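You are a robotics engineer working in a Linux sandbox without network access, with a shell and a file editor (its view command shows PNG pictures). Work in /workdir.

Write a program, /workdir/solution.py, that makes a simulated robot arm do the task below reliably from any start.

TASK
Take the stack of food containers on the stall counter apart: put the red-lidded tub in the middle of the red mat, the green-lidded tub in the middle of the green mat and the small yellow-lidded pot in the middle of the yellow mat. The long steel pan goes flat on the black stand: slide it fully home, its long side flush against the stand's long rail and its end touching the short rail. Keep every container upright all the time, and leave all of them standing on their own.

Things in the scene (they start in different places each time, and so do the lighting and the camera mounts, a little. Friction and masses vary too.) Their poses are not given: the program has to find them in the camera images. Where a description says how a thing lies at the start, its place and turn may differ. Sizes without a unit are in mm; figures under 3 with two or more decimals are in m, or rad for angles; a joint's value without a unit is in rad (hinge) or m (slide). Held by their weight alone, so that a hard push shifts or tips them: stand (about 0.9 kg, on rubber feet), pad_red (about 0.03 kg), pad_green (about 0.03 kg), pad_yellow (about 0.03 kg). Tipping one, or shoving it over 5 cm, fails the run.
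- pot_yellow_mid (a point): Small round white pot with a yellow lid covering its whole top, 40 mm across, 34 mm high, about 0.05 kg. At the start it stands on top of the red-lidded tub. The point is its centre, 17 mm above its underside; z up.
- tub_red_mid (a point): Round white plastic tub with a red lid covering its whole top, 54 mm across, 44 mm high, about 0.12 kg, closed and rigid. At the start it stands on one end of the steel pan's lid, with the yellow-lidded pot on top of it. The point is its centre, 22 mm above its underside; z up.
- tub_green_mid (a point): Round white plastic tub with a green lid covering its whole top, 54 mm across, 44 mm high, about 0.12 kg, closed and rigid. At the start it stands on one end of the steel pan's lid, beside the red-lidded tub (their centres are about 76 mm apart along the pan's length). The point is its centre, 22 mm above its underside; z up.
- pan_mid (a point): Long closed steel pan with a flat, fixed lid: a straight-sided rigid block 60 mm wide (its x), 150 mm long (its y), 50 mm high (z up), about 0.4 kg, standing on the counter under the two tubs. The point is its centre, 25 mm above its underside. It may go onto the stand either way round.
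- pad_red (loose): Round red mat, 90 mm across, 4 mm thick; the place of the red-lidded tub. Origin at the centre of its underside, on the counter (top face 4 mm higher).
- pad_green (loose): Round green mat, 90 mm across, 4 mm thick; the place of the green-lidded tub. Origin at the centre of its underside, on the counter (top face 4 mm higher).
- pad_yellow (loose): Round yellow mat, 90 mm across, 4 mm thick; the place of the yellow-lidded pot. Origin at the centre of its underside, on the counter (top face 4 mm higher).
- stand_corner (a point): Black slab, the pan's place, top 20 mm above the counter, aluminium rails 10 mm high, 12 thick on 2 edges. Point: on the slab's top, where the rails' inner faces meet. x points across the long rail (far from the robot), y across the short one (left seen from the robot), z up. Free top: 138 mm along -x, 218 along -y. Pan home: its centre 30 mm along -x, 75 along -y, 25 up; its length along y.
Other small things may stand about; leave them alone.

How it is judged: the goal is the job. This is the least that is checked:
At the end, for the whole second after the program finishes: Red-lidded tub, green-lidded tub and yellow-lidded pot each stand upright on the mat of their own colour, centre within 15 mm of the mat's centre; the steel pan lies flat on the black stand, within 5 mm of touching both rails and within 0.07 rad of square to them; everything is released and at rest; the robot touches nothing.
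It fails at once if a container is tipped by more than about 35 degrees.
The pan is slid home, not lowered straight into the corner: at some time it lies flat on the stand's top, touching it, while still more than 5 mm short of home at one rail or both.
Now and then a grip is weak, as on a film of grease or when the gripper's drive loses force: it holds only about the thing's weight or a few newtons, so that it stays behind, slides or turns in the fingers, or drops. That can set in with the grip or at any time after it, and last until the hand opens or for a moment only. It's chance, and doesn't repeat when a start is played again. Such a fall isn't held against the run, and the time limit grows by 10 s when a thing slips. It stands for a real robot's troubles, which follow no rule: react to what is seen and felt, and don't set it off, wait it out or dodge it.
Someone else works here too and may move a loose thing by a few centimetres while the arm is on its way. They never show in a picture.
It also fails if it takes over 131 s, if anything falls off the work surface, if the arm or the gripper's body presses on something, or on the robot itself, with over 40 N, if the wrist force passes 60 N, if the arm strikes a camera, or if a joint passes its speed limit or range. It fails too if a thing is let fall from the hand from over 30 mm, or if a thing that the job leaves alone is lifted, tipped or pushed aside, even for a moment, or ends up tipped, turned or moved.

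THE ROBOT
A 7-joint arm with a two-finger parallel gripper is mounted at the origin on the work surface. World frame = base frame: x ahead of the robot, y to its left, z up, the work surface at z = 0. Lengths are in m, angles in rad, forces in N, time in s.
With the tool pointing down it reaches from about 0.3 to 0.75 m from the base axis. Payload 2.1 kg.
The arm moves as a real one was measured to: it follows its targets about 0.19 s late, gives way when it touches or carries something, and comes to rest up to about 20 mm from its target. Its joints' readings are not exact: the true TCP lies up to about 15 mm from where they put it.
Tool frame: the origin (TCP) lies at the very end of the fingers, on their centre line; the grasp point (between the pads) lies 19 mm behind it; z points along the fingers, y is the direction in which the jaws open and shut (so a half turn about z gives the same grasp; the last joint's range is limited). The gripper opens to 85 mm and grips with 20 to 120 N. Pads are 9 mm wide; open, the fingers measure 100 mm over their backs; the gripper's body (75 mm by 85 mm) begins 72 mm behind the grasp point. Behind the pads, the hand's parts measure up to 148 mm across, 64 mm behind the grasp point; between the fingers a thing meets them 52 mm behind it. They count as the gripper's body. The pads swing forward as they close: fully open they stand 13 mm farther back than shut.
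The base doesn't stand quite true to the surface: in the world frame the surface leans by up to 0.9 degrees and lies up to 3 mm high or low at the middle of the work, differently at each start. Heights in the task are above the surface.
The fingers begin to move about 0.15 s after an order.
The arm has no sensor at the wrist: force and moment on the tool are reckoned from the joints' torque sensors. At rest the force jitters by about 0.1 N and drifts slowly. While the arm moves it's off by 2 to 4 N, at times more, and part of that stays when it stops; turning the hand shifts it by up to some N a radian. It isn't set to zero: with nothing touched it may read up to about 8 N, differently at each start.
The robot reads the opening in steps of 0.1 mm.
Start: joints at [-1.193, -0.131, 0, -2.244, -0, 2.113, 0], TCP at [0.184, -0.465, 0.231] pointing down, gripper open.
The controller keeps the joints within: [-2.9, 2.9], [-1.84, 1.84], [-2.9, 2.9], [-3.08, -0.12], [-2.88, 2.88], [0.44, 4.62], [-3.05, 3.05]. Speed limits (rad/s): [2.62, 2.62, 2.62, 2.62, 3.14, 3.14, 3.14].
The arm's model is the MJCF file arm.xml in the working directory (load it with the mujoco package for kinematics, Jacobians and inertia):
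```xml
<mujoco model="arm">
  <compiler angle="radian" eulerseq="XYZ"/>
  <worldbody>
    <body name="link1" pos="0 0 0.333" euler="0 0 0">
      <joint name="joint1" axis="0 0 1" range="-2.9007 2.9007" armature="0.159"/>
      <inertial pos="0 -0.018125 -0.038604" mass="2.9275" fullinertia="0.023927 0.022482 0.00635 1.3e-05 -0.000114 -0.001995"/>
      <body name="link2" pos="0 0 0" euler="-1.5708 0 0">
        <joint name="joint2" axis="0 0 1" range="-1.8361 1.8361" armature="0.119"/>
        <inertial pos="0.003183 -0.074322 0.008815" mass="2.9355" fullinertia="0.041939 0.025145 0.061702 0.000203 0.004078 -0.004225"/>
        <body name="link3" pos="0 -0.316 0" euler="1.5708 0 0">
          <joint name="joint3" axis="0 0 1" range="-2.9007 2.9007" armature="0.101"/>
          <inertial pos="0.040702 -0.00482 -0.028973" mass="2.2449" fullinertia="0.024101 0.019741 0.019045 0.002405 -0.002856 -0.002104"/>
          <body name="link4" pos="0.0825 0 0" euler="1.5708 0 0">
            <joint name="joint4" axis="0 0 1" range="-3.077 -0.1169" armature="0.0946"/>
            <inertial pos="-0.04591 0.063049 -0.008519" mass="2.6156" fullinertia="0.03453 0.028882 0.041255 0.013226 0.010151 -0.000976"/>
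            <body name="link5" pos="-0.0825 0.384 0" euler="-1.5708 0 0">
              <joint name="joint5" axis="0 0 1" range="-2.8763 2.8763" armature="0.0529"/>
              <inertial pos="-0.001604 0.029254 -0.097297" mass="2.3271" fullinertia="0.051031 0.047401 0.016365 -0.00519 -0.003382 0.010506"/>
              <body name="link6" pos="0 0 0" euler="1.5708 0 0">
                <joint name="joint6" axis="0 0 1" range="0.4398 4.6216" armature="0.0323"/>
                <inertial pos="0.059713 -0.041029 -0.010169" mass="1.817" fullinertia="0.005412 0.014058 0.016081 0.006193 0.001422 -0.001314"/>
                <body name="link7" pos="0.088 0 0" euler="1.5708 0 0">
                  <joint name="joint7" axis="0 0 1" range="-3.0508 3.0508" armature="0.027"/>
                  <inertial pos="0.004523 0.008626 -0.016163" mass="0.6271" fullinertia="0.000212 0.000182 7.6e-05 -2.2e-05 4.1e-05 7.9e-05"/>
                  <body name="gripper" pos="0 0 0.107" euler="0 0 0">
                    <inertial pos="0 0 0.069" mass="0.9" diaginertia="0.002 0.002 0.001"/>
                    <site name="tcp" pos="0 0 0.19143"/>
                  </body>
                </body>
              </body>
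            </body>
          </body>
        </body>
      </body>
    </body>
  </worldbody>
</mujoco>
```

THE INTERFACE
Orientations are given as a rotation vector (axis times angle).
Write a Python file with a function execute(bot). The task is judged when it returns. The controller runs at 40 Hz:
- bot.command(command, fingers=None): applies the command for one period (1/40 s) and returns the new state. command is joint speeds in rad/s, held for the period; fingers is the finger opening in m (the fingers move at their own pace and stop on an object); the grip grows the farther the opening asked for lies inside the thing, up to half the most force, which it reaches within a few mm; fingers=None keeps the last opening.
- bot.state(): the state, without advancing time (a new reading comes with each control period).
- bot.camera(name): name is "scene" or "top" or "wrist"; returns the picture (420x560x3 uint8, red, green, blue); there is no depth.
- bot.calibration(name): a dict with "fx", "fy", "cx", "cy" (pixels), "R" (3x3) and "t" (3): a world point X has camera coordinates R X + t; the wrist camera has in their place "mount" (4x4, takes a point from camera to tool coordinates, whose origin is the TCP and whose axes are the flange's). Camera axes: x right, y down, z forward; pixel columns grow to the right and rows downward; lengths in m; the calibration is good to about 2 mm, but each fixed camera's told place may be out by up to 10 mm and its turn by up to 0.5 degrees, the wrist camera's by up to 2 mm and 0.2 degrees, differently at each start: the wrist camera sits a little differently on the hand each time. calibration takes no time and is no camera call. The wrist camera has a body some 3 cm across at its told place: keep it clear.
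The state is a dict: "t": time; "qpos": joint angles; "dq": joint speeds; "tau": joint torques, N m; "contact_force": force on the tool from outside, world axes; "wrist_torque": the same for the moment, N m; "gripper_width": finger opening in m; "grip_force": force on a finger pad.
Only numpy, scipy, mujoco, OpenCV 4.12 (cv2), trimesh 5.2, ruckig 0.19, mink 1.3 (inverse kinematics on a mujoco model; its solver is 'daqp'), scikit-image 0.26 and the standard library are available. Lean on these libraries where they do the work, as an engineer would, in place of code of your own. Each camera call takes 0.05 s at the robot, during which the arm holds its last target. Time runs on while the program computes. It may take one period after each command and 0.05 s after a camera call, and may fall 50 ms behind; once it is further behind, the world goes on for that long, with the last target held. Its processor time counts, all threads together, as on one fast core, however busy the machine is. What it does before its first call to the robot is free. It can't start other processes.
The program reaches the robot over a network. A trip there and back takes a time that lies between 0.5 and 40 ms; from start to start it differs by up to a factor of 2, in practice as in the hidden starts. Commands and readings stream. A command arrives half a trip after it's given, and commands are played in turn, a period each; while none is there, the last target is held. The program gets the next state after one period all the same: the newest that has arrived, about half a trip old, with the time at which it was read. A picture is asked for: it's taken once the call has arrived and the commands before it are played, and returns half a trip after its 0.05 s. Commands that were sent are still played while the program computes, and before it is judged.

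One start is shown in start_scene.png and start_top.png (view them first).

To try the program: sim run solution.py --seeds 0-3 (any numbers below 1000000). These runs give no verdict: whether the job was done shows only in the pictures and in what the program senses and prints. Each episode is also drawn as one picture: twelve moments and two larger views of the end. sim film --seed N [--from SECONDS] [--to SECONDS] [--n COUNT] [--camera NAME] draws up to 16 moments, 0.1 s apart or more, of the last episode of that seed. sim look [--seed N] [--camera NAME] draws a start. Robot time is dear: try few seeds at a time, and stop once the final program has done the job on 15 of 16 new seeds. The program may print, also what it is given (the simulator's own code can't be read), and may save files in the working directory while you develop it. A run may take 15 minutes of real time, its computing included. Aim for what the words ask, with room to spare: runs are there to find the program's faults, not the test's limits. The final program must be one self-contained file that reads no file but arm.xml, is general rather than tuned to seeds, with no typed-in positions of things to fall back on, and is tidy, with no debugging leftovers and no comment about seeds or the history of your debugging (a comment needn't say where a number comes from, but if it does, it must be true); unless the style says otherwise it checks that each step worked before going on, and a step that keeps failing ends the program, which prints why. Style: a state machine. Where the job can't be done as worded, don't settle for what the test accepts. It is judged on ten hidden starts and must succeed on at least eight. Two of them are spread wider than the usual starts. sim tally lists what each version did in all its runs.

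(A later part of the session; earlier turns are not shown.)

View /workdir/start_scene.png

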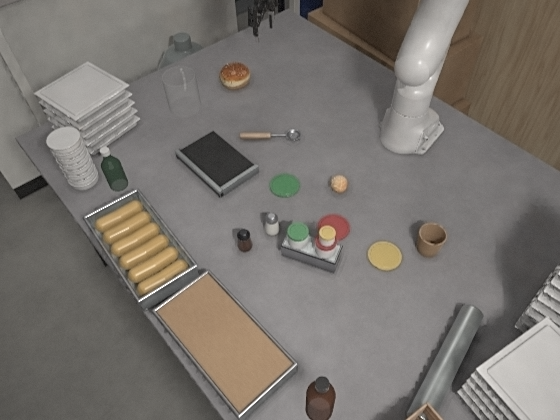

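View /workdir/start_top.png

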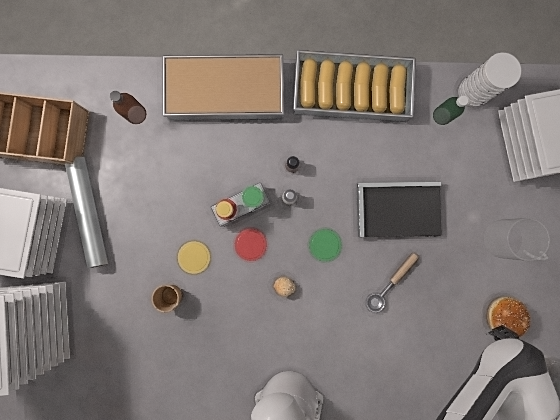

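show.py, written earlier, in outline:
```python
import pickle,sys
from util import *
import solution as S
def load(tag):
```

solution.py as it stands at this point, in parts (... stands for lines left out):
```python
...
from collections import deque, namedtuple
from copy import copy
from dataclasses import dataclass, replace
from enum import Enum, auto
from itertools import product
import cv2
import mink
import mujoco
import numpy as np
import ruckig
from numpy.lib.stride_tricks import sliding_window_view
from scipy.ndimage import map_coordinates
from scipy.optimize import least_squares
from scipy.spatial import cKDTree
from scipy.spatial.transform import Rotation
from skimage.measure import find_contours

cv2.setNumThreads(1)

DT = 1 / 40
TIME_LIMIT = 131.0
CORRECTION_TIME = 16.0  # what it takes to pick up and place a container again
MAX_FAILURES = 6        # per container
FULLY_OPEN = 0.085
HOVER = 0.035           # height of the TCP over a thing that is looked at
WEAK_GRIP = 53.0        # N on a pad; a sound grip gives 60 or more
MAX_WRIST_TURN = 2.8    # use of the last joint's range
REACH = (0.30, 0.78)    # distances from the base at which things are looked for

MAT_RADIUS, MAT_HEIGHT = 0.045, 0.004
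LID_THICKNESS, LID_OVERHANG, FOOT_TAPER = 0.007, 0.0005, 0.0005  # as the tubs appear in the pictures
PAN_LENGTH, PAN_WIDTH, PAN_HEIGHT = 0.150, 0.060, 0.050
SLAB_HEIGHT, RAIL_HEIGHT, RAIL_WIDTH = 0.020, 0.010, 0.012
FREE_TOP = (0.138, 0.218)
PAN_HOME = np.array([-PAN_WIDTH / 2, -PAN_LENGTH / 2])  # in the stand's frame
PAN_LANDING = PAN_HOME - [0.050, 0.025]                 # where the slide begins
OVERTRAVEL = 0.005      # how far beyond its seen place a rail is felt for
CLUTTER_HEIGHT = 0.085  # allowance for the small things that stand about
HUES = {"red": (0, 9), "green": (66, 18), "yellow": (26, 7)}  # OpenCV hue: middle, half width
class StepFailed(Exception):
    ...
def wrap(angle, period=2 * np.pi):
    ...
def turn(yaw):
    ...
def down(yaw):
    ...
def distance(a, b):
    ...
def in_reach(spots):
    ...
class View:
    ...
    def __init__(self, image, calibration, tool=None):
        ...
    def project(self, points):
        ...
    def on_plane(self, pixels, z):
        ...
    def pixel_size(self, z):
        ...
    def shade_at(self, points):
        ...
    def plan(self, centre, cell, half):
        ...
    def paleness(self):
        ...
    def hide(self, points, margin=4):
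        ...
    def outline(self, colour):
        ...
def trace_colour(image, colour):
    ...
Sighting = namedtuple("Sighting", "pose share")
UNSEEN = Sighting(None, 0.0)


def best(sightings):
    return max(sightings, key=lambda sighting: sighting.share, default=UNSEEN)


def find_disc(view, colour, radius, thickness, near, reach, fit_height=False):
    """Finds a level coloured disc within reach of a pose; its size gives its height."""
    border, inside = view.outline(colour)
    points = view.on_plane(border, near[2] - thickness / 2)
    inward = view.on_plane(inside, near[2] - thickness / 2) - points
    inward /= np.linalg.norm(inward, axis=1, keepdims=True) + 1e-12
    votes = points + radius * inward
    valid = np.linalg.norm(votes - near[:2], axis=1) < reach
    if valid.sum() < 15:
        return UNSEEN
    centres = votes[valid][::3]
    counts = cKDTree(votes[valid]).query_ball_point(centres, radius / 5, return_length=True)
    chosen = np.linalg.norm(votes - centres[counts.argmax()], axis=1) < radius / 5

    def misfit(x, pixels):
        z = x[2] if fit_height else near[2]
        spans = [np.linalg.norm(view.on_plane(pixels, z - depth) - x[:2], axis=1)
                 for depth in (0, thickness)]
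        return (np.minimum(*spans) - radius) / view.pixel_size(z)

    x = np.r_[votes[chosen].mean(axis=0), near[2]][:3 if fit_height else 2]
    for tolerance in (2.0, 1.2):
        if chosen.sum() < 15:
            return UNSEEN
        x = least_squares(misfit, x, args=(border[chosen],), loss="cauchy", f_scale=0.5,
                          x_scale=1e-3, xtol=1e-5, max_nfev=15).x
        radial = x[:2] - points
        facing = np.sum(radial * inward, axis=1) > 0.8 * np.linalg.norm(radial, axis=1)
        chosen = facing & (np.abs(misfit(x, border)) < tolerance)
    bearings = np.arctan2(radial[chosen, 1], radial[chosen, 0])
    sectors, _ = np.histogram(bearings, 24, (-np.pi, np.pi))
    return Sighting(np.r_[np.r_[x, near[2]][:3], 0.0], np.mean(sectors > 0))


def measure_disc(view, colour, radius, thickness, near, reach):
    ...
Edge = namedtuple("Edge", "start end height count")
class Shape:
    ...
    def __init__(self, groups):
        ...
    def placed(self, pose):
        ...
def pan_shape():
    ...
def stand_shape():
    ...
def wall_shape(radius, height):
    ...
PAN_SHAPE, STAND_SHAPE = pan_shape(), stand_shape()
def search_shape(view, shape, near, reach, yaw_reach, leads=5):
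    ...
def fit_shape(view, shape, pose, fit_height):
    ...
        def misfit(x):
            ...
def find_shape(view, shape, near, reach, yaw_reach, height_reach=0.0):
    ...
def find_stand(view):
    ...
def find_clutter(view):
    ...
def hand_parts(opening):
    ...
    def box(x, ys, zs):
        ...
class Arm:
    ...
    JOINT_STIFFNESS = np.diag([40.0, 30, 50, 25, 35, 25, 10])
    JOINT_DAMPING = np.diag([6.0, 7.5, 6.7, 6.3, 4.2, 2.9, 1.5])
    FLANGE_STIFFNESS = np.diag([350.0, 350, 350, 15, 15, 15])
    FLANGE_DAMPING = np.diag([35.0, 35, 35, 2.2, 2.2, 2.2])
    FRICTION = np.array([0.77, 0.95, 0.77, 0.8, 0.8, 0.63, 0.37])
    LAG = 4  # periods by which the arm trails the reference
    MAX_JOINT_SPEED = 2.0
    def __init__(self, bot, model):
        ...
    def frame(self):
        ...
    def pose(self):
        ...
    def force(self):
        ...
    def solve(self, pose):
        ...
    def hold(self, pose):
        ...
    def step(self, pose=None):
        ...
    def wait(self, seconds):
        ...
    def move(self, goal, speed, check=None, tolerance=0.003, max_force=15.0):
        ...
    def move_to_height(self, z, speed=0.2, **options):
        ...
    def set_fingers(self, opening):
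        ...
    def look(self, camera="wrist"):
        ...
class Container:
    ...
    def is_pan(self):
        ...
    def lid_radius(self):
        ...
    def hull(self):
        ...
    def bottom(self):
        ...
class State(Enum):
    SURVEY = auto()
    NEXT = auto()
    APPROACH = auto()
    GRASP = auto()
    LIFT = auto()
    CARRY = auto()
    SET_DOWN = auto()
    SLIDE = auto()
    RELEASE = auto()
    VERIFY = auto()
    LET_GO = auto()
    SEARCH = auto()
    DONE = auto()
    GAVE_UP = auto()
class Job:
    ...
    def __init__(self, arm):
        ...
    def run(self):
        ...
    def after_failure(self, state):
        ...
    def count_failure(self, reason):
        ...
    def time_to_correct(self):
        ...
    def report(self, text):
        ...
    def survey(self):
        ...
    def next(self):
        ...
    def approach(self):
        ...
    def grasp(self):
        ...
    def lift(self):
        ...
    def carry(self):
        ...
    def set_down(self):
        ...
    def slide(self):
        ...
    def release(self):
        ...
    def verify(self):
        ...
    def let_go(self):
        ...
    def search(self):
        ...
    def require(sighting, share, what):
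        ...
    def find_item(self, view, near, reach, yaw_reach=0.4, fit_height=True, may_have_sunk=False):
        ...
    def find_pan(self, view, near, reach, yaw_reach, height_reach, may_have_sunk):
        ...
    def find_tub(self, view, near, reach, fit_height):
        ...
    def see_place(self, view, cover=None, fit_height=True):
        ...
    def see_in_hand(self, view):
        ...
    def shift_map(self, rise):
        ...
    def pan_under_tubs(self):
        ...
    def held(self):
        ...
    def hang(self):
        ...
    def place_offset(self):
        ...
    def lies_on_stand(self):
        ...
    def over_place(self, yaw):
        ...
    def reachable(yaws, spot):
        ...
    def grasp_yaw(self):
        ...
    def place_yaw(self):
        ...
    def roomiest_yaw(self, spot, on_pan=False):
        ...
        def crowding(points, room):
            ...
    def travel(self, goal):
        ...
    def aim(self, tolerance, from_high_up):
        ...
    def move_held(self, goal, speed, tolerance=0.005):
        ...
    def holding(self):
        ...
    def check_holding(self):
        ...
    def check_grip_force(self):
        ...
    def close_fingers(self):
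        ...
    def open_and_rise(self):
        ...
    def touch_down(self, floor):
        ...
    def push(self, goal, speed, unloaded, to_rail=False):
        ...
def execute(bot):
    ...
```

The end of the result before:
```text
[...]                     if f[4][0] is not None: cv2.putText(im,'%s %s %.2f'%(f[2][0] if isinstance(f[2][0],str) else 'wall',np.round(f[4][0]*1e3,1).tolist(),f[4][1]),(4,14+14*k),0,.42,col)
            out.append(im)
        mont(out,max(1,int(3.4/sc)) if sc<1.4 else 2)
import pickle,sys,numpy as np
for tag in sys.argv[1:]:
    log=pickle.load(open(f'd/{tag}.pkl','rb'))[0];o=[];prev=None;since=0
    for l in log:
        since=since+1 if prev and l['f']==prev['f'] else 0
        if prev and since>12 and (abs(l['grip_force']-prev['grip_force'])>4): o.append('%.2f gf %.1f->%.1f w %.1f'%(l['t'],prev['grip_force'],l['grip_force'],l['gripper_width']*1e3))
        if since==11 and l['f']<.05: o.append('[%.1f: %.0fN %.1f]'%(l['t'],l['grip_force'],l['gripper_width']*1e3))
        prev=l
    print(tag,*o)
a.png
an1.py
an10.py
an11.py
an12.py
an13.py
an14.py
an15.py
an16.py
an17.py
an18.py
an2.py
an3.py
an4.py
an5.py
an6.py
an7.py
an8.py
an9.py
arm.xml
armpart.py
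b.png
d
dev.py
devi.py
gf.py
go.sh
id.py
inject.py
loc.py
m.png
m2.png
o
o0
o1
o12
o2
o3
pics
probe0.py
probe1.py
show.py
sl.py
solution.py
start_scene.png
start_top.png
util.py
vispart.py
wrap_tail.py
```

```bash
cd /workdir && sed 's/^MAX_FAILURES = 6/MAX_FAILURES = 2/' solution.py | cat - wrap_tail.py > dev.py && sim run dev.py --seeds 200
```

```text
seed 200: ran (76.01 s, 1.77 s of it while the program computed)
  peaks (forces smoothed over 0.04 s; joint_speed as a share of its limit): {'wrist_N': 10.0, 'joint_speed': 0.45}
  printed:
     13.4 s  yellow pot: stands (1.4, -1.6) mm from its place
     27.1 s  red tub: stands (0.6, -1.8) mm from its place
     40.3 s  green tub: stands (1.9, -1.5) mm from its place
     64.5 s  pan: stands (-0.9, 1.2) mm from its place, 0.003 rad from square
     68.3 s  yellow pot: stands (1.4, -1.6) mm from its place
     71.8 s  red tub: stands (0.4, -2.0) mm from its place
     74.6 s  green tub: stands (1.3, -1.8) mm from its place
    Done: every container stands in its place.
    log 03937
seed 200 drawn, picture: /workdir/pics/film_35_200.png
1 run
```

```bash
cd /workdir && cat > an19.py <<'E'
from show import *
import glob,os
log,pics,fits,cal,views=load('03937')
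for f in fits:
    if (f[1]=='find_shape' and not isinstance(f[2][0],str)): print(f[0],pics[f[0]][2]['t'],f[4])
E
python an19.py; python show.py 03937 i 12.5 14 1.9; ls d | wc -l; cat util.py
```

View /workdir/m.png

```text
8 13.4083 (array([0.49790548, 0.23075771, 0.04263108, 2.01490416]), np.float64(0.5625))
16 27.0833 (array([ 0.53862633, -0.07751924,  0.05121687,  0.62708802]), np.float64(1.0))
24 40.3417 (array([0.46165527, 0.05635432, 0.04970562, 0.79665687]), np.float64(0.9375))
34 68.275 (array([0.49783548, 0.23054463, 0.0420911 , 1.7895041 ]), np.float64(0.625))
56
import numpy as np,cv2,mujoco
m=mujoco.MjModel.from_xml_path('arm.xml');d=mujoco.MjData(m)
def fk(q):
    d.qpos[:]=q;mujoco.mj_kinematics(m,d);T=np.eye(4);T[:3,3]=d.site_xpos[0];T[:3,:3]=d.site_xmat[0].reshape(3,3);return T
COL=[(0,0,220),(0,160,0),(220,0,0),(0,160,200),(200,0,200),(200,160,0),(0,0,0)]
def plot(t,panels,fn='m.png',W=1600,H=240):
    out=[]
    for name,Y in panels:
        Y=np.asarray(Y,float).reshape(len(t),-1);im=np.full((H,W,3),255,np.uint8);lo,hi=np.nanmin(Y),np.nanmax(Y);hi+=1e-9
        X=lambda x:60+(x-t[0])/(t[-1]-t[0])*(W-70); V=lambda y:H-15-(y-lo)/(hi-lo)*(H-30)
        st=10**np.floor(np.log10((hi-lo)/2)); st*= 2 if (hi-lo)/st>10 else 1
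        for y in np.arange(np.ceil(lo/st)*st,hi,st):
            cv2.line(im,(60,int(V(y))),(W,int(V(y))),(220,)*3);cv2.putText(im,'%.4g'%(round(y,9)),(2,int(V(y))),0,.4,(0,0,0))
        for x in np.arange(np.ceil(t[0]),t[-1],max(1,int((t[-1]-t[0])/30))):
            cv2.line(im,(int(X(x)),0),(int(X(x)),H),(220,)*3);cv2.putText(im,'%d'%x,(int(X(x)),H-2),0,.4,(0,0,0))
        for k in range(Y.shape[1]): cv2.polylines(im,[np.c_[X(t),V(Y[:,k])].astype(np.int32)],False,COL[k%7],1,cv2.LINE_AA)
        cv2.putText(im,name,(70,14),0,.5,(0,0,0));out.append(im)
    cv2.imwrite(fn,np.vstack(out))
def mont(im,n=3,fn='m.png'):
    im=list(im)
    while len(im)%n: im.append(im[0]*0)
    cv2.imwrite(fn,np.vstack([np.hstack(im[i:i+n]) for i in range(0,len(im),n)]))
```

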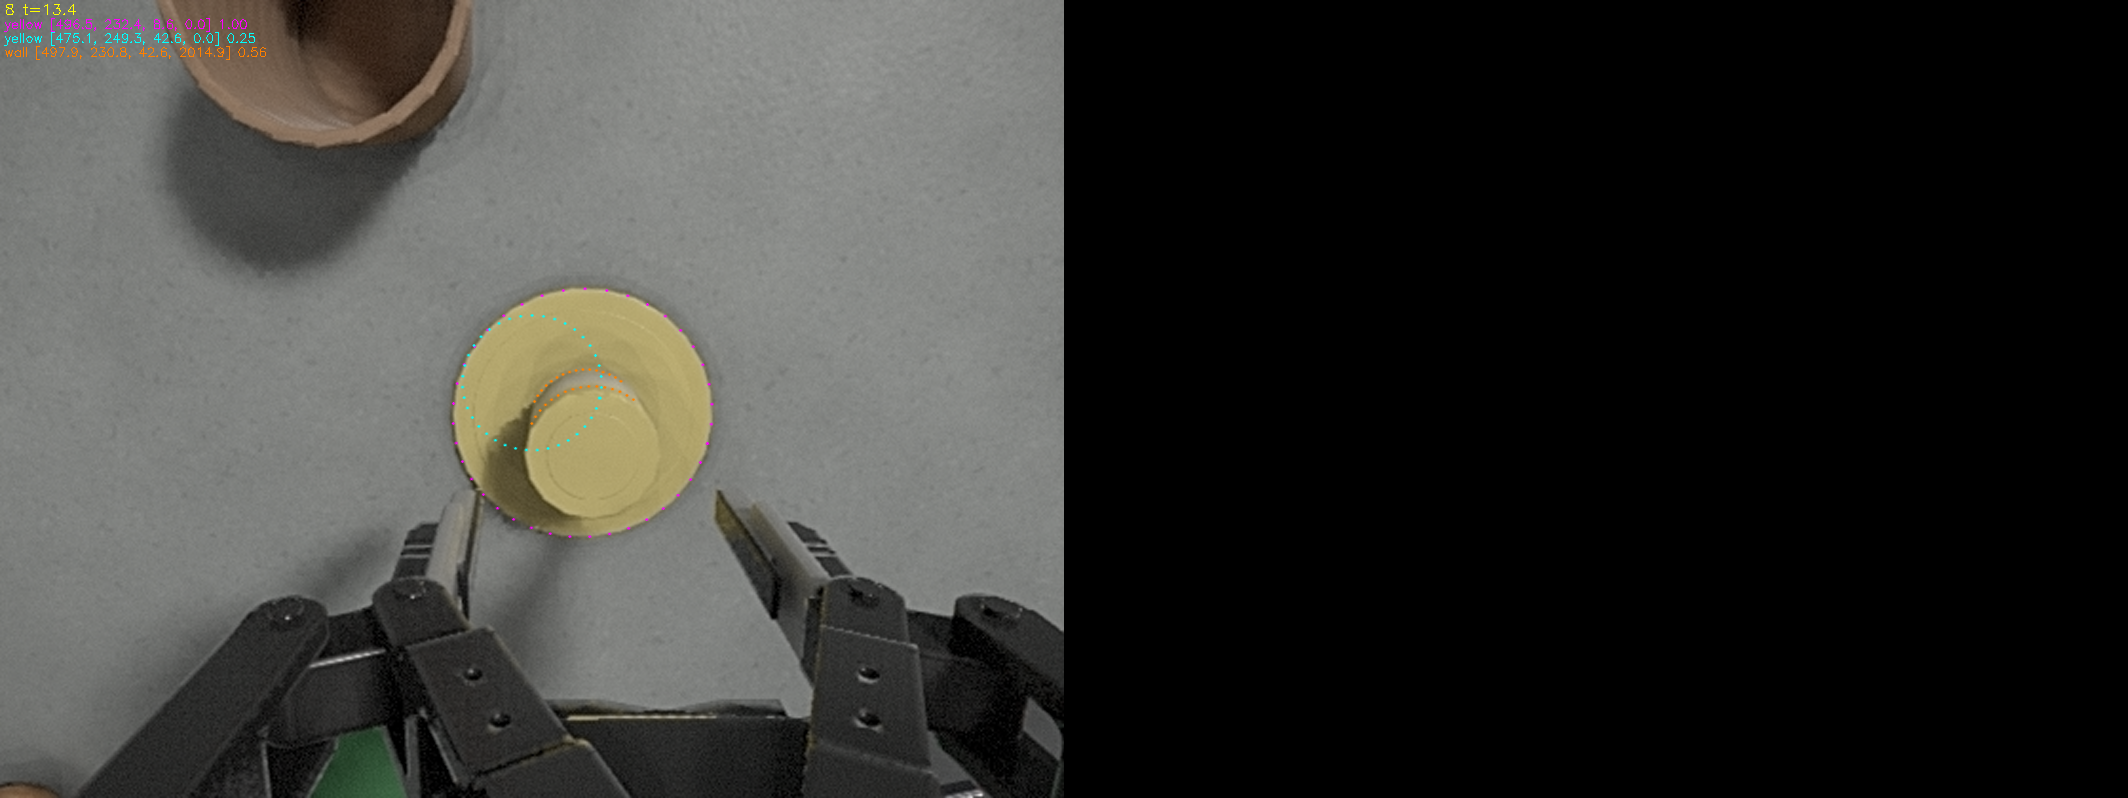

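```bash
cd /workdir && cat > an20.py <<'E'
from show import *
import glob,os
cases=[]
for fn in sorted(glob.glob('d/*.pkl'),key=os.path.getmtime):
    tag=fn[2:-4]
    try: log,pics,fits,cal,views=load(tag)
    except Exception as e: continue
    # pictures in which the mat was measured with an open hand
    for f in fits:
        if f[1]=='find_disc' and abs(f[2][1]-.045)<1e-6 and pics[f[0]][0]=='wrist' and f[4][1]>.3 and f[3].get('fit_height'):
            col=f[2][0];w=pics[f[0]][2]['gripper_width'];W=.04 if col=='yellow' else .054
            if w>W+.01: cases.append((tag,f[0],col,f[4][0],views[f[0]]))
pickle.dump(cases,open('cases.pkl','wb'))
print(len(cases),sum(c[2]=='yellow' for c in cases))
E
python an20.py
cat > an21.py <<'E'
from show import *
cases=pickle.load(open('cases.pkl','rb'))
out=[];sh=[]
for tag,i,col,mat,v in cases:
    W,H=(.04,.034) if col=='yellow' else (.054,.044)
    near=mat+[0,0,H,0];t=v.origin-near[:3];facing=np.r_[near[:3],np.arctan2(t[1],t[0])]
    shape=S.wall_shape(W/2,H);p=v.paleness();s=S.find_shape(p,shape,facing,.04,0.)
    sh.append((col,s.share))
    if col=='yellow':
        c=v.project(near[:3]).astype(int);box=np.s_[max(c[1]-70,0):max(c[1]-70,0)+100,c[0]-50:c[0]+50]
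        im=cv2.resize(v.image[box][...,::-1].copy(),(200,200));cv2.putText(im,'%s %.2f'%(tag,s.share),(2,195),0,.45,(0,0,255));out.append(im)
for c in('yellow','red','green'): print(c,np.round(sorted(s for k,s in sh if k==c),2))
mont(out,10)
E
python an21.py
```

View /workdir/m.png

```text
121 41
yellow [0.5  0.62 0.62 0.62 0.62 0.62 0.69 0.69 0.69 0.69 0.75 0.75 0.75 0.75
 0.75 0.75 0.81 0.81 0.81 0.88 0.88 0.88 0.88 0.88 0.88 0.88 0.88 0.94
 0.94 0.94 0.94 0.94 0.94 0.94 0.94 0.94 0.94 0.94 1.   1.   1.  ]
red [0.   0.   0.69 0.81 0.81 0.81 0.88 0.88 0.88 0.94 0.94 0.94 0.94 0.94
 0.94 0.94 0.94 0.94 0.94 0.94 0.94 0.94 0.94 0.94 1.   1.   1.   1.
 1.   1.   1.   1.   1.   1.   1.   1.   1.   1.   1.   1.   1.  ]
green [0.56 0.75 0.75 0.75 0.75 0.81 0.81 0.88 0.88 0.88 0.88 0.88 0.88 0.94
 0.94 0.94 0.94 0.94 0.94 0.94 0.94 0.94 0.94 0.94 0.94 0.94 0.94 0.94
 0.94 1.   1.   1.   1.   1.   1.   1.   1.   1.   1.  ]
```

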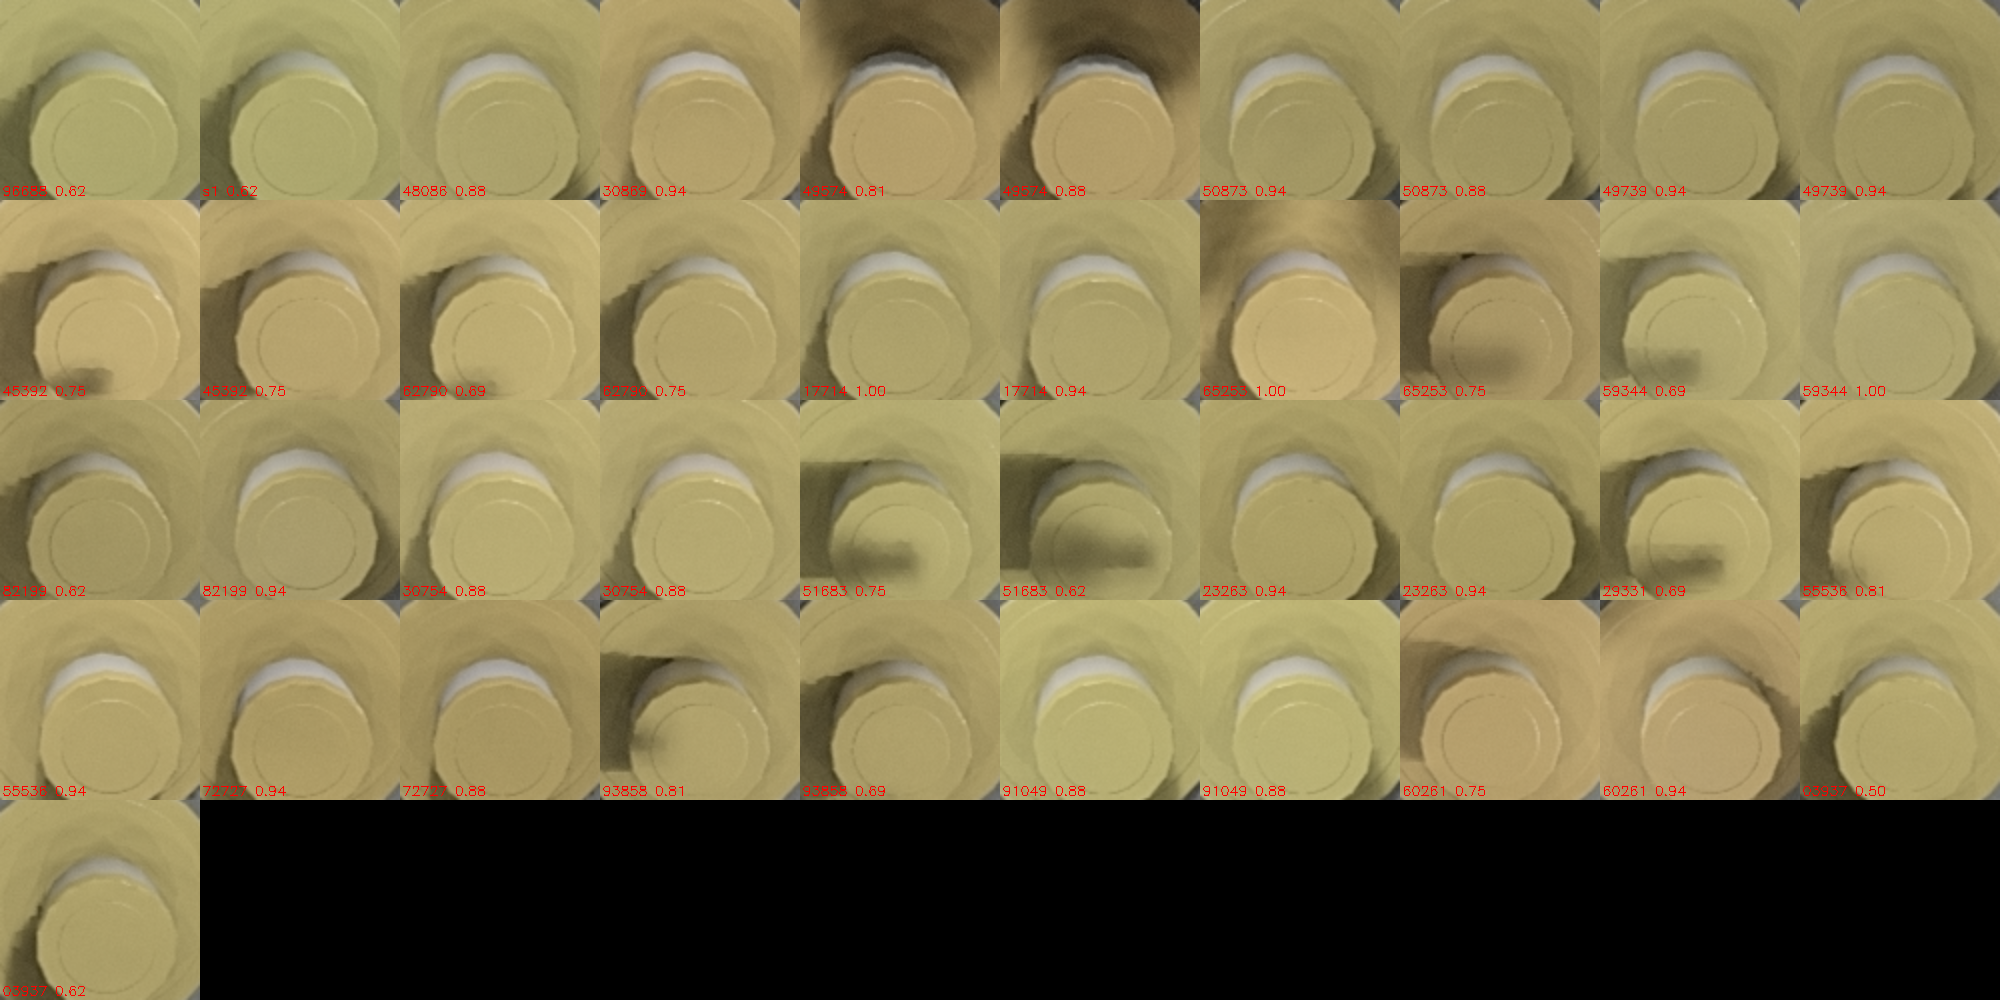

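```bash
cd /workdir && cat > an22.py <<'E'
from show import *
import glob,os
neg=[]
for fn in sorted(glob.glob('d/*.pkl'),key=os.path.getmtime)[-36:]:
    tag=fn[2:-4]
    try: log,pics,fits,cal,views=load(tag)
    except Exception as e: continue
    mats={}
    for f in fits:
        if f[1]=='find_disc' and abs(f[2][1]-.045)<1e-6 and f[0]==0 and f[4][1]>.3: mats[f[2][0]]=f[4][0]
    for col,mat in mats.items():
        first=min([f[0] for f in fits if f[1]=='find_disc' and abs(f[2][1]-.045)<1e-6 and f[0]>0 and f[2][0]==col]+[99])
        n=0
        for i in range(1,min(first,len(views))):
            if pics[i][0]!='wrist': continue
            s=S.measure_disc(views[i],col,.045,.004,mat,.05)
            if s.share>.7 and n<2: neg.append((tag,i,col,s.pose,views[i]));n+=1
pickle.dump(neg,open('neg.pkl','wb'));print(len(neg),sum(c[2]=='yellow' for c in neg))
E
python an22.py
cat > an23.py <<'E'
from show import *
from copy import copy
cases=pickle.load(open('cases.pkl','rb'));neg=pickle.load(open('neg.pkl','rb'))
def wall(radius,height,deg):
    b=np.radians(np.linspace(-deg,deg,17));arc=np.c_[np.cos(b),np.sin(b)]
    top,foot=(radius+S.LID_OVERHANG)*arc,(radius-S.FOOT_TAPER)*arc
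    return S.Shape([[S.Edge(b,a,-S.LID_THICKNESS,1) for a,b in zip(top,top[1:])],[S.Edge(a,b,-height,1) for a,b in zip(foot,foot[1:])]])
def pale(v,mode):
    if mode=='sat': return v.paleness()
    im=cv2.GaussianBlur(v.image.astype(np.float32),(0,0),.8);p=copy(v)
    sh={'fsat':-2*(1-(im.min(2)+1)/(im.max(2)+1)),'chroma':-(im.max(2)-im.min(2))/80,'min':np.log(im.min(2)+10),'logr':np.log((im.min(2)+5)/(im.max(2)+5))}[mode]
    p.shade=np.where(np.isnan(v.shade),np.nan,sh).astype(np.float32);return p
def run(cs,mode,deg):
    r=[]
    for tag,i,col,mat,v in cs:
        W,H=(.04,.034) if col=='yellow' else (.054,.044)
        near=mat+[0,0,H,0];t=v.origin-near[:3];facing=np.r_[near[:3],np.arctan2(t[1],t[0])]
        s=S.find_shape(pale(v,mode),wall(W/2,H,deg),facing,.04,0.)
        r.append((s.share,np.nan if s.pose is None else 1e3*S.distance(s.pose,mat),col=='yellow'))
    return np.array(r)
if __name__=='__main__':
  for mode in('sat','chroma','min'):
    for deg in(55,45,40,35,30):
        p=run(cases,mode,deg);n=run(neg,mode,deg);y=p[:,2]>0
        print(mode,deg,'yel',np.sort(p[y,0])[:6].round(2),'oth',np.sort(p[~y,0])[:6].round(2),'d',np.sort(p[p[:,0]>.3,1])[-5:].round(1),'neg',np.sort(n[:,0])[-5:].round(2))
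E
python an23.py
```

```text
69 17
sat 55 yel [0.5  0.62 0.62 0.62 0.62 0.62] oth [0.   0.   0.56 0.69 0.75 0.75] d [3.5 3.6 3.7 3.7 3.9] neg [0.06 0.06 0.06 0.12 0.19]
sat 45 yel [0.44 0.5  0.56 0.69 0.69 0.69] oth [0.44 0.44 0.44 0.69 0.75 0.75] d [ 3.6  3.7  3.9 47.7 47.7] neg [0.06 0.12 0.12 0.19 0.31]
sat 40 yel [0.5  0.5  0.56 0.56 0.62 0.62] oth [0.5  0.5  0.62 0.69 0.75 0.75] d [ 3.7  3.8  3.9 47.9 47.9] neg [0.12 0.12 0.19 0.19 0.31]
sat 35 yel [0.44 0.44 0.56 0.56 0.56 0.56] oth [0.44 0.44 0.56 0.69 0.69 0.75] d [ 3.8  3.8  3.9 47.4 47.4] neg [0.06 0.12 0.31 0.38 0.56]
sat 30 yel [0.38 0.5  0.56 0.62 0.69 0.69] oth [0.5  0.5  0.56 0.56 0.62 0.69] d [ 3.9  4.1  4.3 47.2 47.2] neg [0.06 0.19 0.31 0.38 0.69]
chroma 55 yel [0.5  0.69 0.69 0.69 0.69 0.75] oth [0.   0.   0.   0.19 0.44 0.44] d [3.6 3.7 3.7 3.7 3.7] neg [0. 0. 0. 0. 0.]
chroma 45 yel [0.5  0.69 0.75 0.75 0.75 0.75] oth [0.   0.   0.   0.06 0.38 0.38] d [3.6 3.6 3.6 3.7 3.7] neg [0. 0. 0. 0. 0.]
chroma 40 yel [0.44 0.5  0.56 0.69 0.75 0.75] oth [0.   0.   0.   0.12 0.38 0.44] d [3.6 3.6 3.6 3.7 3.8] neg [0. 0. 0. 0. 0.]
chroma 35 yel [0.44 0.5  0.56 0.75 0.81 0.81] oth [0.   0.   0.   0.25 0.38 0.5 ] d [3.5 3.6 3.6 3.7 3.8] neg [0. 0. 0. 0. 0.]
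chroma 30 yel [0.44 0.5  0.56 0.75 0.81 0.81] oth [0.   0.   0.   0.   0.31 0.31] d [3.5 3.6 3.6 3.6 3.9] neg [0. 0. 0. 0. 0.]
min 55 yel [0.38 0.44 0.44 0.5  0.5  0.5 ] oth [0.31 0.31 0.75 0.75 0.75 0.75] d [ 3.7  4.   4.1 19.  19. ] neg [0.56 0.62 0.62 0.62 0.69]
min 45 yel [0.31 0.38 0.38 0.44 0.44 0.44] oth [0.31 0.31 0.69 0.69 0.69 0.75] d [ 3.7  3.8  3.9 19.  19. ] neg [0.62 0.69 0.75 0.75 0.75]
min 40 yel [0.31 0.44 0.44 0.44 0.44 0.44] oth [0.5  0.5  0.62 0.62 0.69 0.69] d [ 3.9 19.4 19.4 26.3 26.4] neg [0.69 0.75 0.81 0.88 0.88]
min 35 yel [0.38 0.38 0.38 0.44 0.5  0.5 ] oth [0.19 0.19 0.56 0.62 0.62 0.62] d [26.5 26.5 26.7 26.8 26.8] neg [0.75 0.81 0.88 0.94 0.94]
min 30 yel [0.31 0.38 0.5  0.5  0.5  0.5 ] oth [0.31 0.31 0.5  0.5  0.56 0.56] d [26.6 26.6 26.6 44.2 44.2] neg [0.81 0.88 0.88 1.   1.  ]
```

```bash
cd /workdir && cat > an24.py <<'E'
from an23 import *
def wall2(radius,height,th,taper,over=.0005,deg=55):
    b=np.radians(np.linspace(-deg,deg,17));arc=np.c_[np.cos(b),np.sin(b)]
    top,foot=(radius+over)*arc,(radius-taper)*arc
    return S.Shape([[S.Edge(b,a,-th,1) for a,b in zip(top,top[1:])],[S.Edge(a,b,-height,1) for a,b in zip(foot,foot[1:])]])
for th in(.004,.0055,.007,.009):
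  for taper in(-.0005,.0005,.0015):
    r=[]
    for tag,i,col,mat,v in cases:
        W,H=(.04,.034) if col=='yellow' else (.054,.044)
        near=mat+[0,0,H,0];t=v.origin-near[:3];facing=np.r_[near[:3],np.arctan2(t[1],t[0])]
        s=S.find_shape(v.paleness(),wall2(W/2,H,th,taper),facing,.04,0.);r.append((s.share,col=='yellow'))
    p=np.array(r);y=p[:,1]>0
    print(th,taper,p[y,0].mean().round(2),np.sort(p[y,0])[:5].round(2),p[~y,0].mean().round(2),np.sort(p[~y,0])[:5].round(2))
out=[]
for tag,i,col,mat,v in cases:
    W,H=(.04,.034) if col=='yellow' else (.054,.044)
    near=mat+[0,0,H,0];t=v.origin-near[:3];facing=np.r_[near[:3],np.arctan2(t[1],t[0])]
    p=v.paleness();sh=S.wall_shape(W/2,H);s=S.find_shape(p,sh,facing,.04,0.)
    if s.share<.65:
        c=v.project(near[:3]).astype(int);y0,x0=max(c[1]-70,0),c[0]-60;box=np.s_[y0:y0+80,x0:x0+120]
        a=cv2.resize(v.image[box][...,::-1].copy(),None,fx=4,fy=4)
        b=cv2.cvtColor(cv2.resize(np.uint8(np.clip((np.nan_to_num(p.shade[box])+1.3)*190,0,255)),None,fx=4,fy=4),cv2.COLOR_GRAY2BGR)
        if s.pose is not None:
            for q in v.project(sh.placed(s.pose)[0]): cv2.circle(b,tuple(((q-[x0,y0]+.5)*4).astype(int).tolist()),1,(0,0,255),-1)
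        cv2.putText(a,'%s %d %.2f'%(tag,i,s.share),(2,15),0,.5,(255,0,0));out+=[a,b]
mont(out,4)
E
python an24.py
```

View /workdir/m.png

```text
0.004 -0.0005 0.34 [0.   0.06 0.06 0.12 0.12] 0.62 [0.   0.   0.   0.   0.06]
0.004 0.0005 0.74 [0.44 0.5  0.5  0.5  0.56] 0.9 [0.   0.   0.56 0.62 0.75]
0.004 0.0015 0.82 [0.5  0.56 0.56 0.56 0.62] 0.73 [0.   0.   0.06 0.31 0.38]
0.0055 -0.0005 0.52 [0.   0.25 0.25 0.31 0.38] 0.76 [0.   0.   0.06 0.12 0.12]
0.0055 0.0005 0.79 [0.5  0.56 0.62 0.62 0.62] 0.91 [0.   0.   0.69 0.75 0.75]
0.0055 0.0015 0.81 [0.5  0.5  0.62 0.62 0.62] 0.56 [0. 0. 0. 0. 0.]
0.007 -0.0005 0.68 [0.31 0.38 0.38 0.44 0.5 ] 0.85 [0.   0.   0.19 0.31 0.44]
0.007 0.0005 0.82 [0.5  0.62 0.62 0.62 0.62] 0.9 [0.   0.   0.56 0.69 0.75]
0.007 0.0015 0.7 [0.   0.44 0.44 0.44 0.44] 0.39 [0. 0. 0. 0. 0.]
0.009 -0.0005 0.78 [0.5  0.56 0.56 0.62 0.62] 0.9 [0.   0.   0.5  0.56 0.69]
0.009 0.0005 0.87 [0.69 0.69 0.69 0.75 0.75] 0.83 [0.   0.   0.12 0.38 0.38]
0.009 0.0015 0.44 [0.   0.   0.   0.19 0.19] 0.16 [0. 0. 0. 0. 0.]
```

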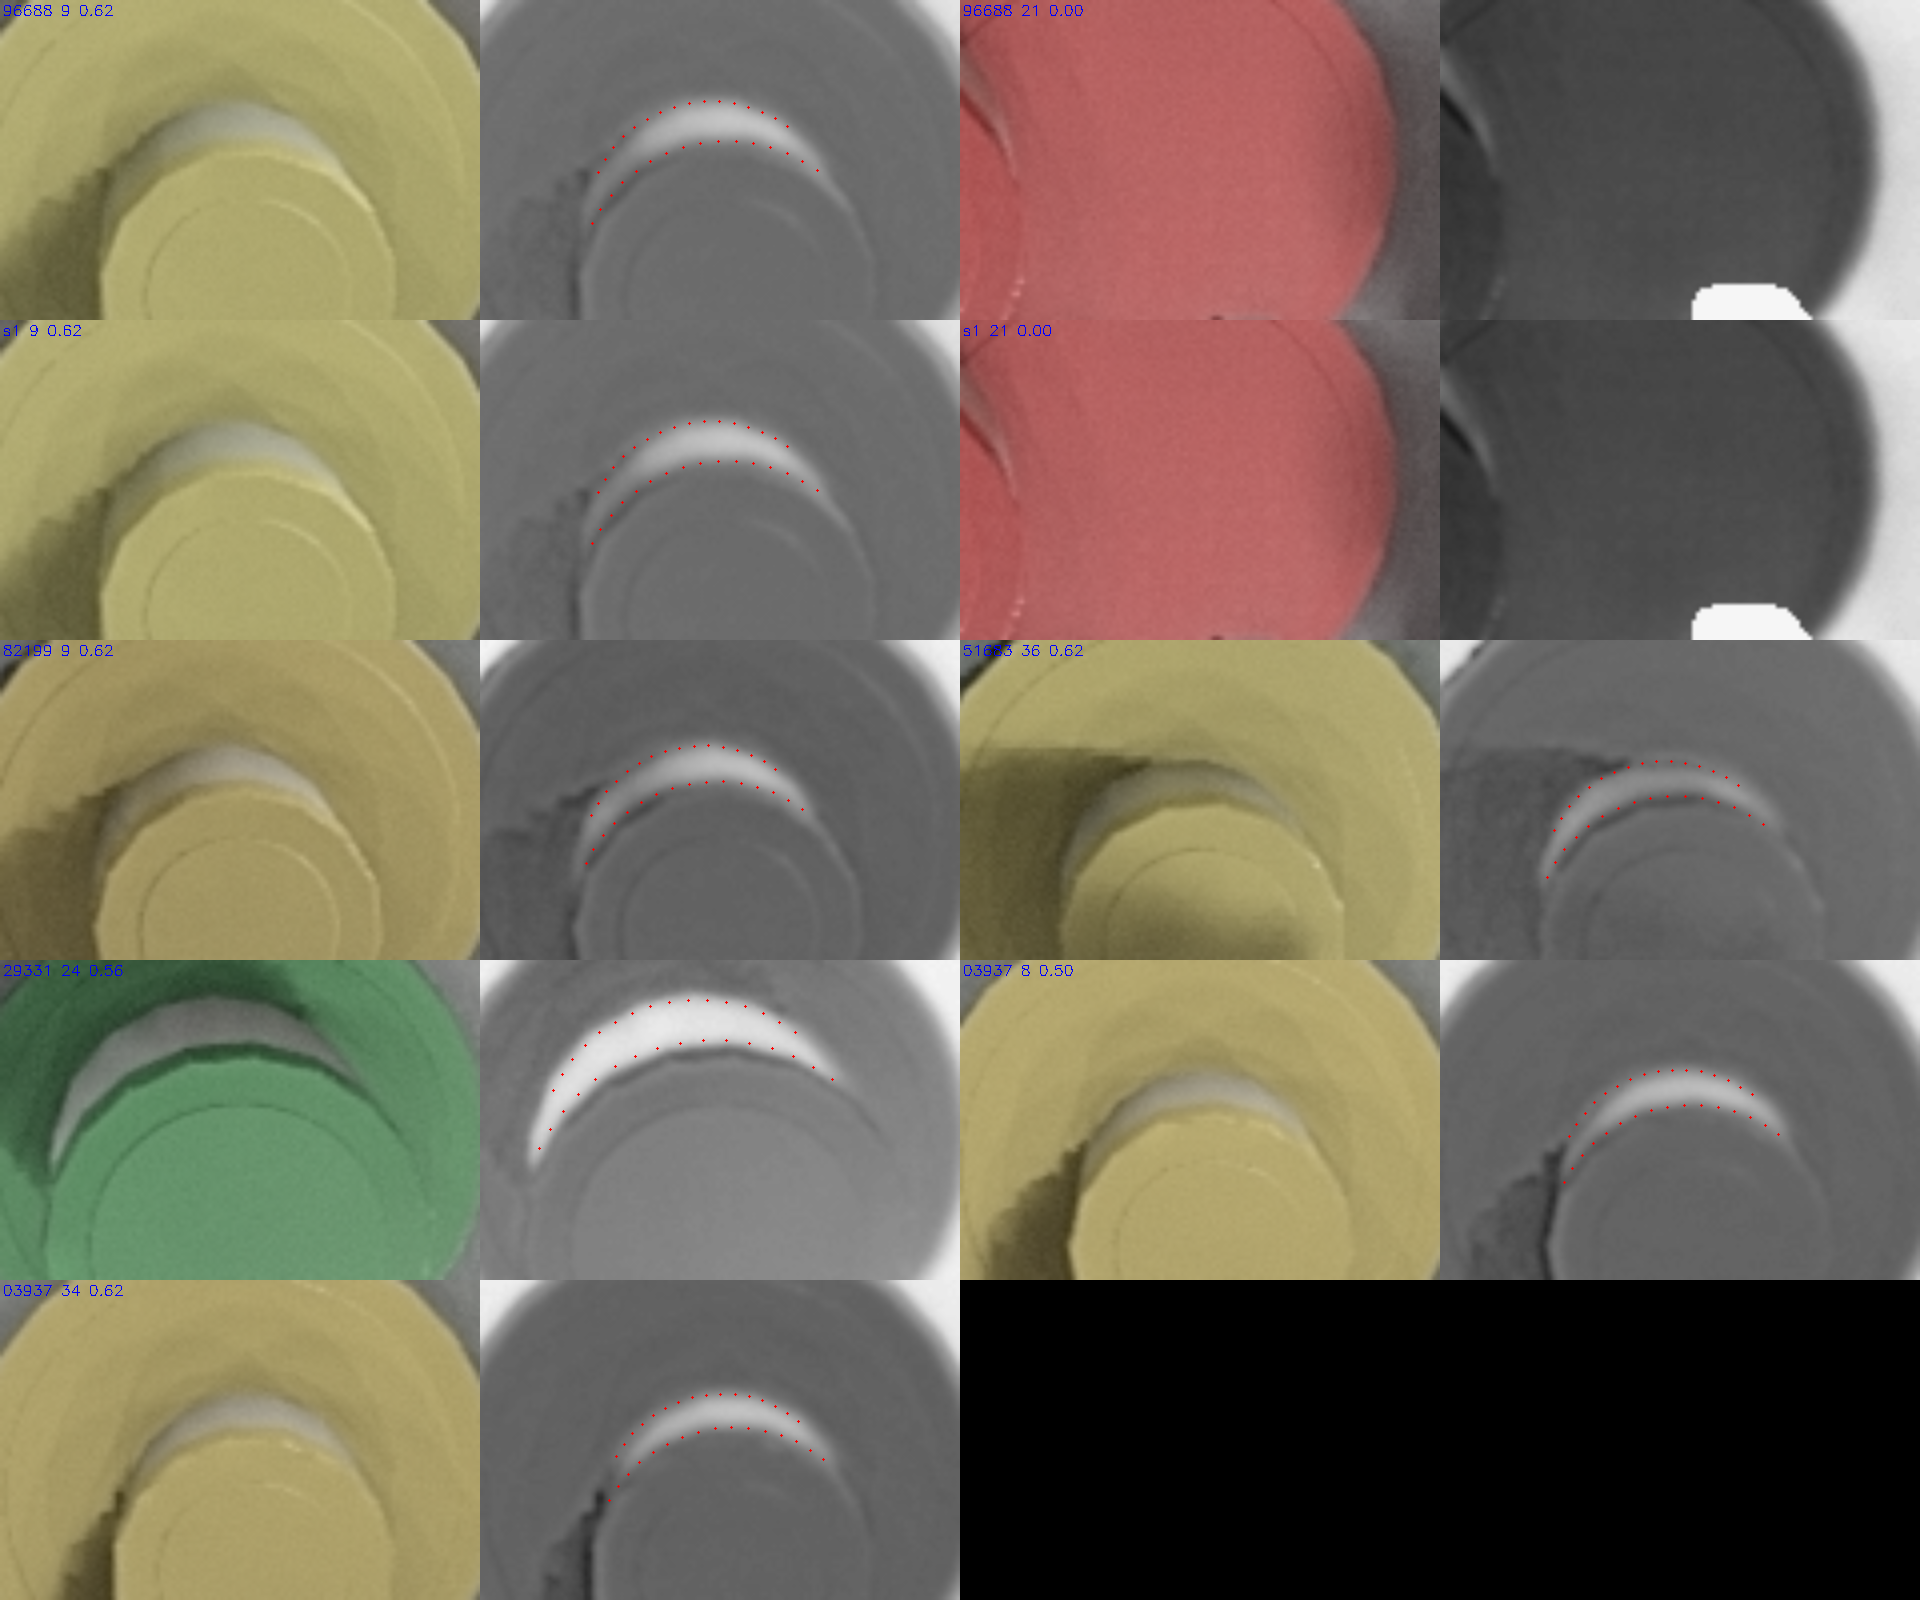

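```bash
cd /workdir && cat > an25.py <<'E'
from an23 import *
rng=np.random.default_rng(0)
def trial(cs,th):
    r=[]
    for tag,i,col,mat,v in cs:
      if col=='red' and tag in('96688','s1'): continue
      for k in range(6):
        W,H=(.04,.034) if col=='yellow' else (.054,.044)
        w=copy(v);w.image=np.uint8(np.clip(v.image*rng.uniform(.55,1.2)+rng.normal(0,3,v.image.shape),0,255))
        near=mat+[0,0,H,0]+np.r_[rng.normal(0,.004,2),rng.normal(0,.003),0];t=v.origin-near[:3];facing=np.r_[near[:3],np.arctan2(t[1],t[0])]
        S.LID_THICKNESS=th
        s=S.find_shape(w.paleness(),S.wall_shape(W/2,H),facing,.04,0.);r.append((s.share,col=='yellow',99 if s.pose is None else 1e3*S.distance(s.pose,mat)))
    return np.array(r)
for th in(.007,.008):
    p=trial(cases,th);n=trial(neg,th);y=p[:,1]>0
    print(th,'yellow',y.sum(),np.sort(p[y,0])[:12].round(2),'\n other',np.sort(p[~y,0])[:12].round(2),'\n neg',len(n),np.sort(n[:,0])[-12:].round(2),'\n d',np.sort(p[:,2])[-8:].round(1))
E
python an25.py
```

```text
0.007 yellow 246 [0.38 0.44 0.44 0.44 0.44 0.5  0.5  0.5  0.5  0.5  0.5  0.56] 
 other [0.31 0.38 0.38 0.38 0.44 0.5  0.5  0.5  0.5  0.56 0.56 0.56] 
 neg 390 [0.69 0.69 0.69 0.69 0.69 0.69 0.69 0.69 0.75 0.75 0.75 0.81] 
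 d [4.  4.1 4.2 4.3 4.3 4.4 4.8 5.5]
0.008 yellow 246 [0.44 0.5  0.5  0.5  0.5  0.56 0.56 0.56 0.56 0.56 0.56 0.56] 
 other [0.   0.19 0.31 0.31 0.31 0.38 0.38 0.38 0.38 0.38 0.44 0.44] 
 neg 390 [0.69 0.69 0.69 0.69 0.69 0.69 0.69 0.69 0.69 0.75 0.81 0.81] 
 d [4.2 4.3 4.3 4.3 4.3 4.4 4.4 4.6]
```

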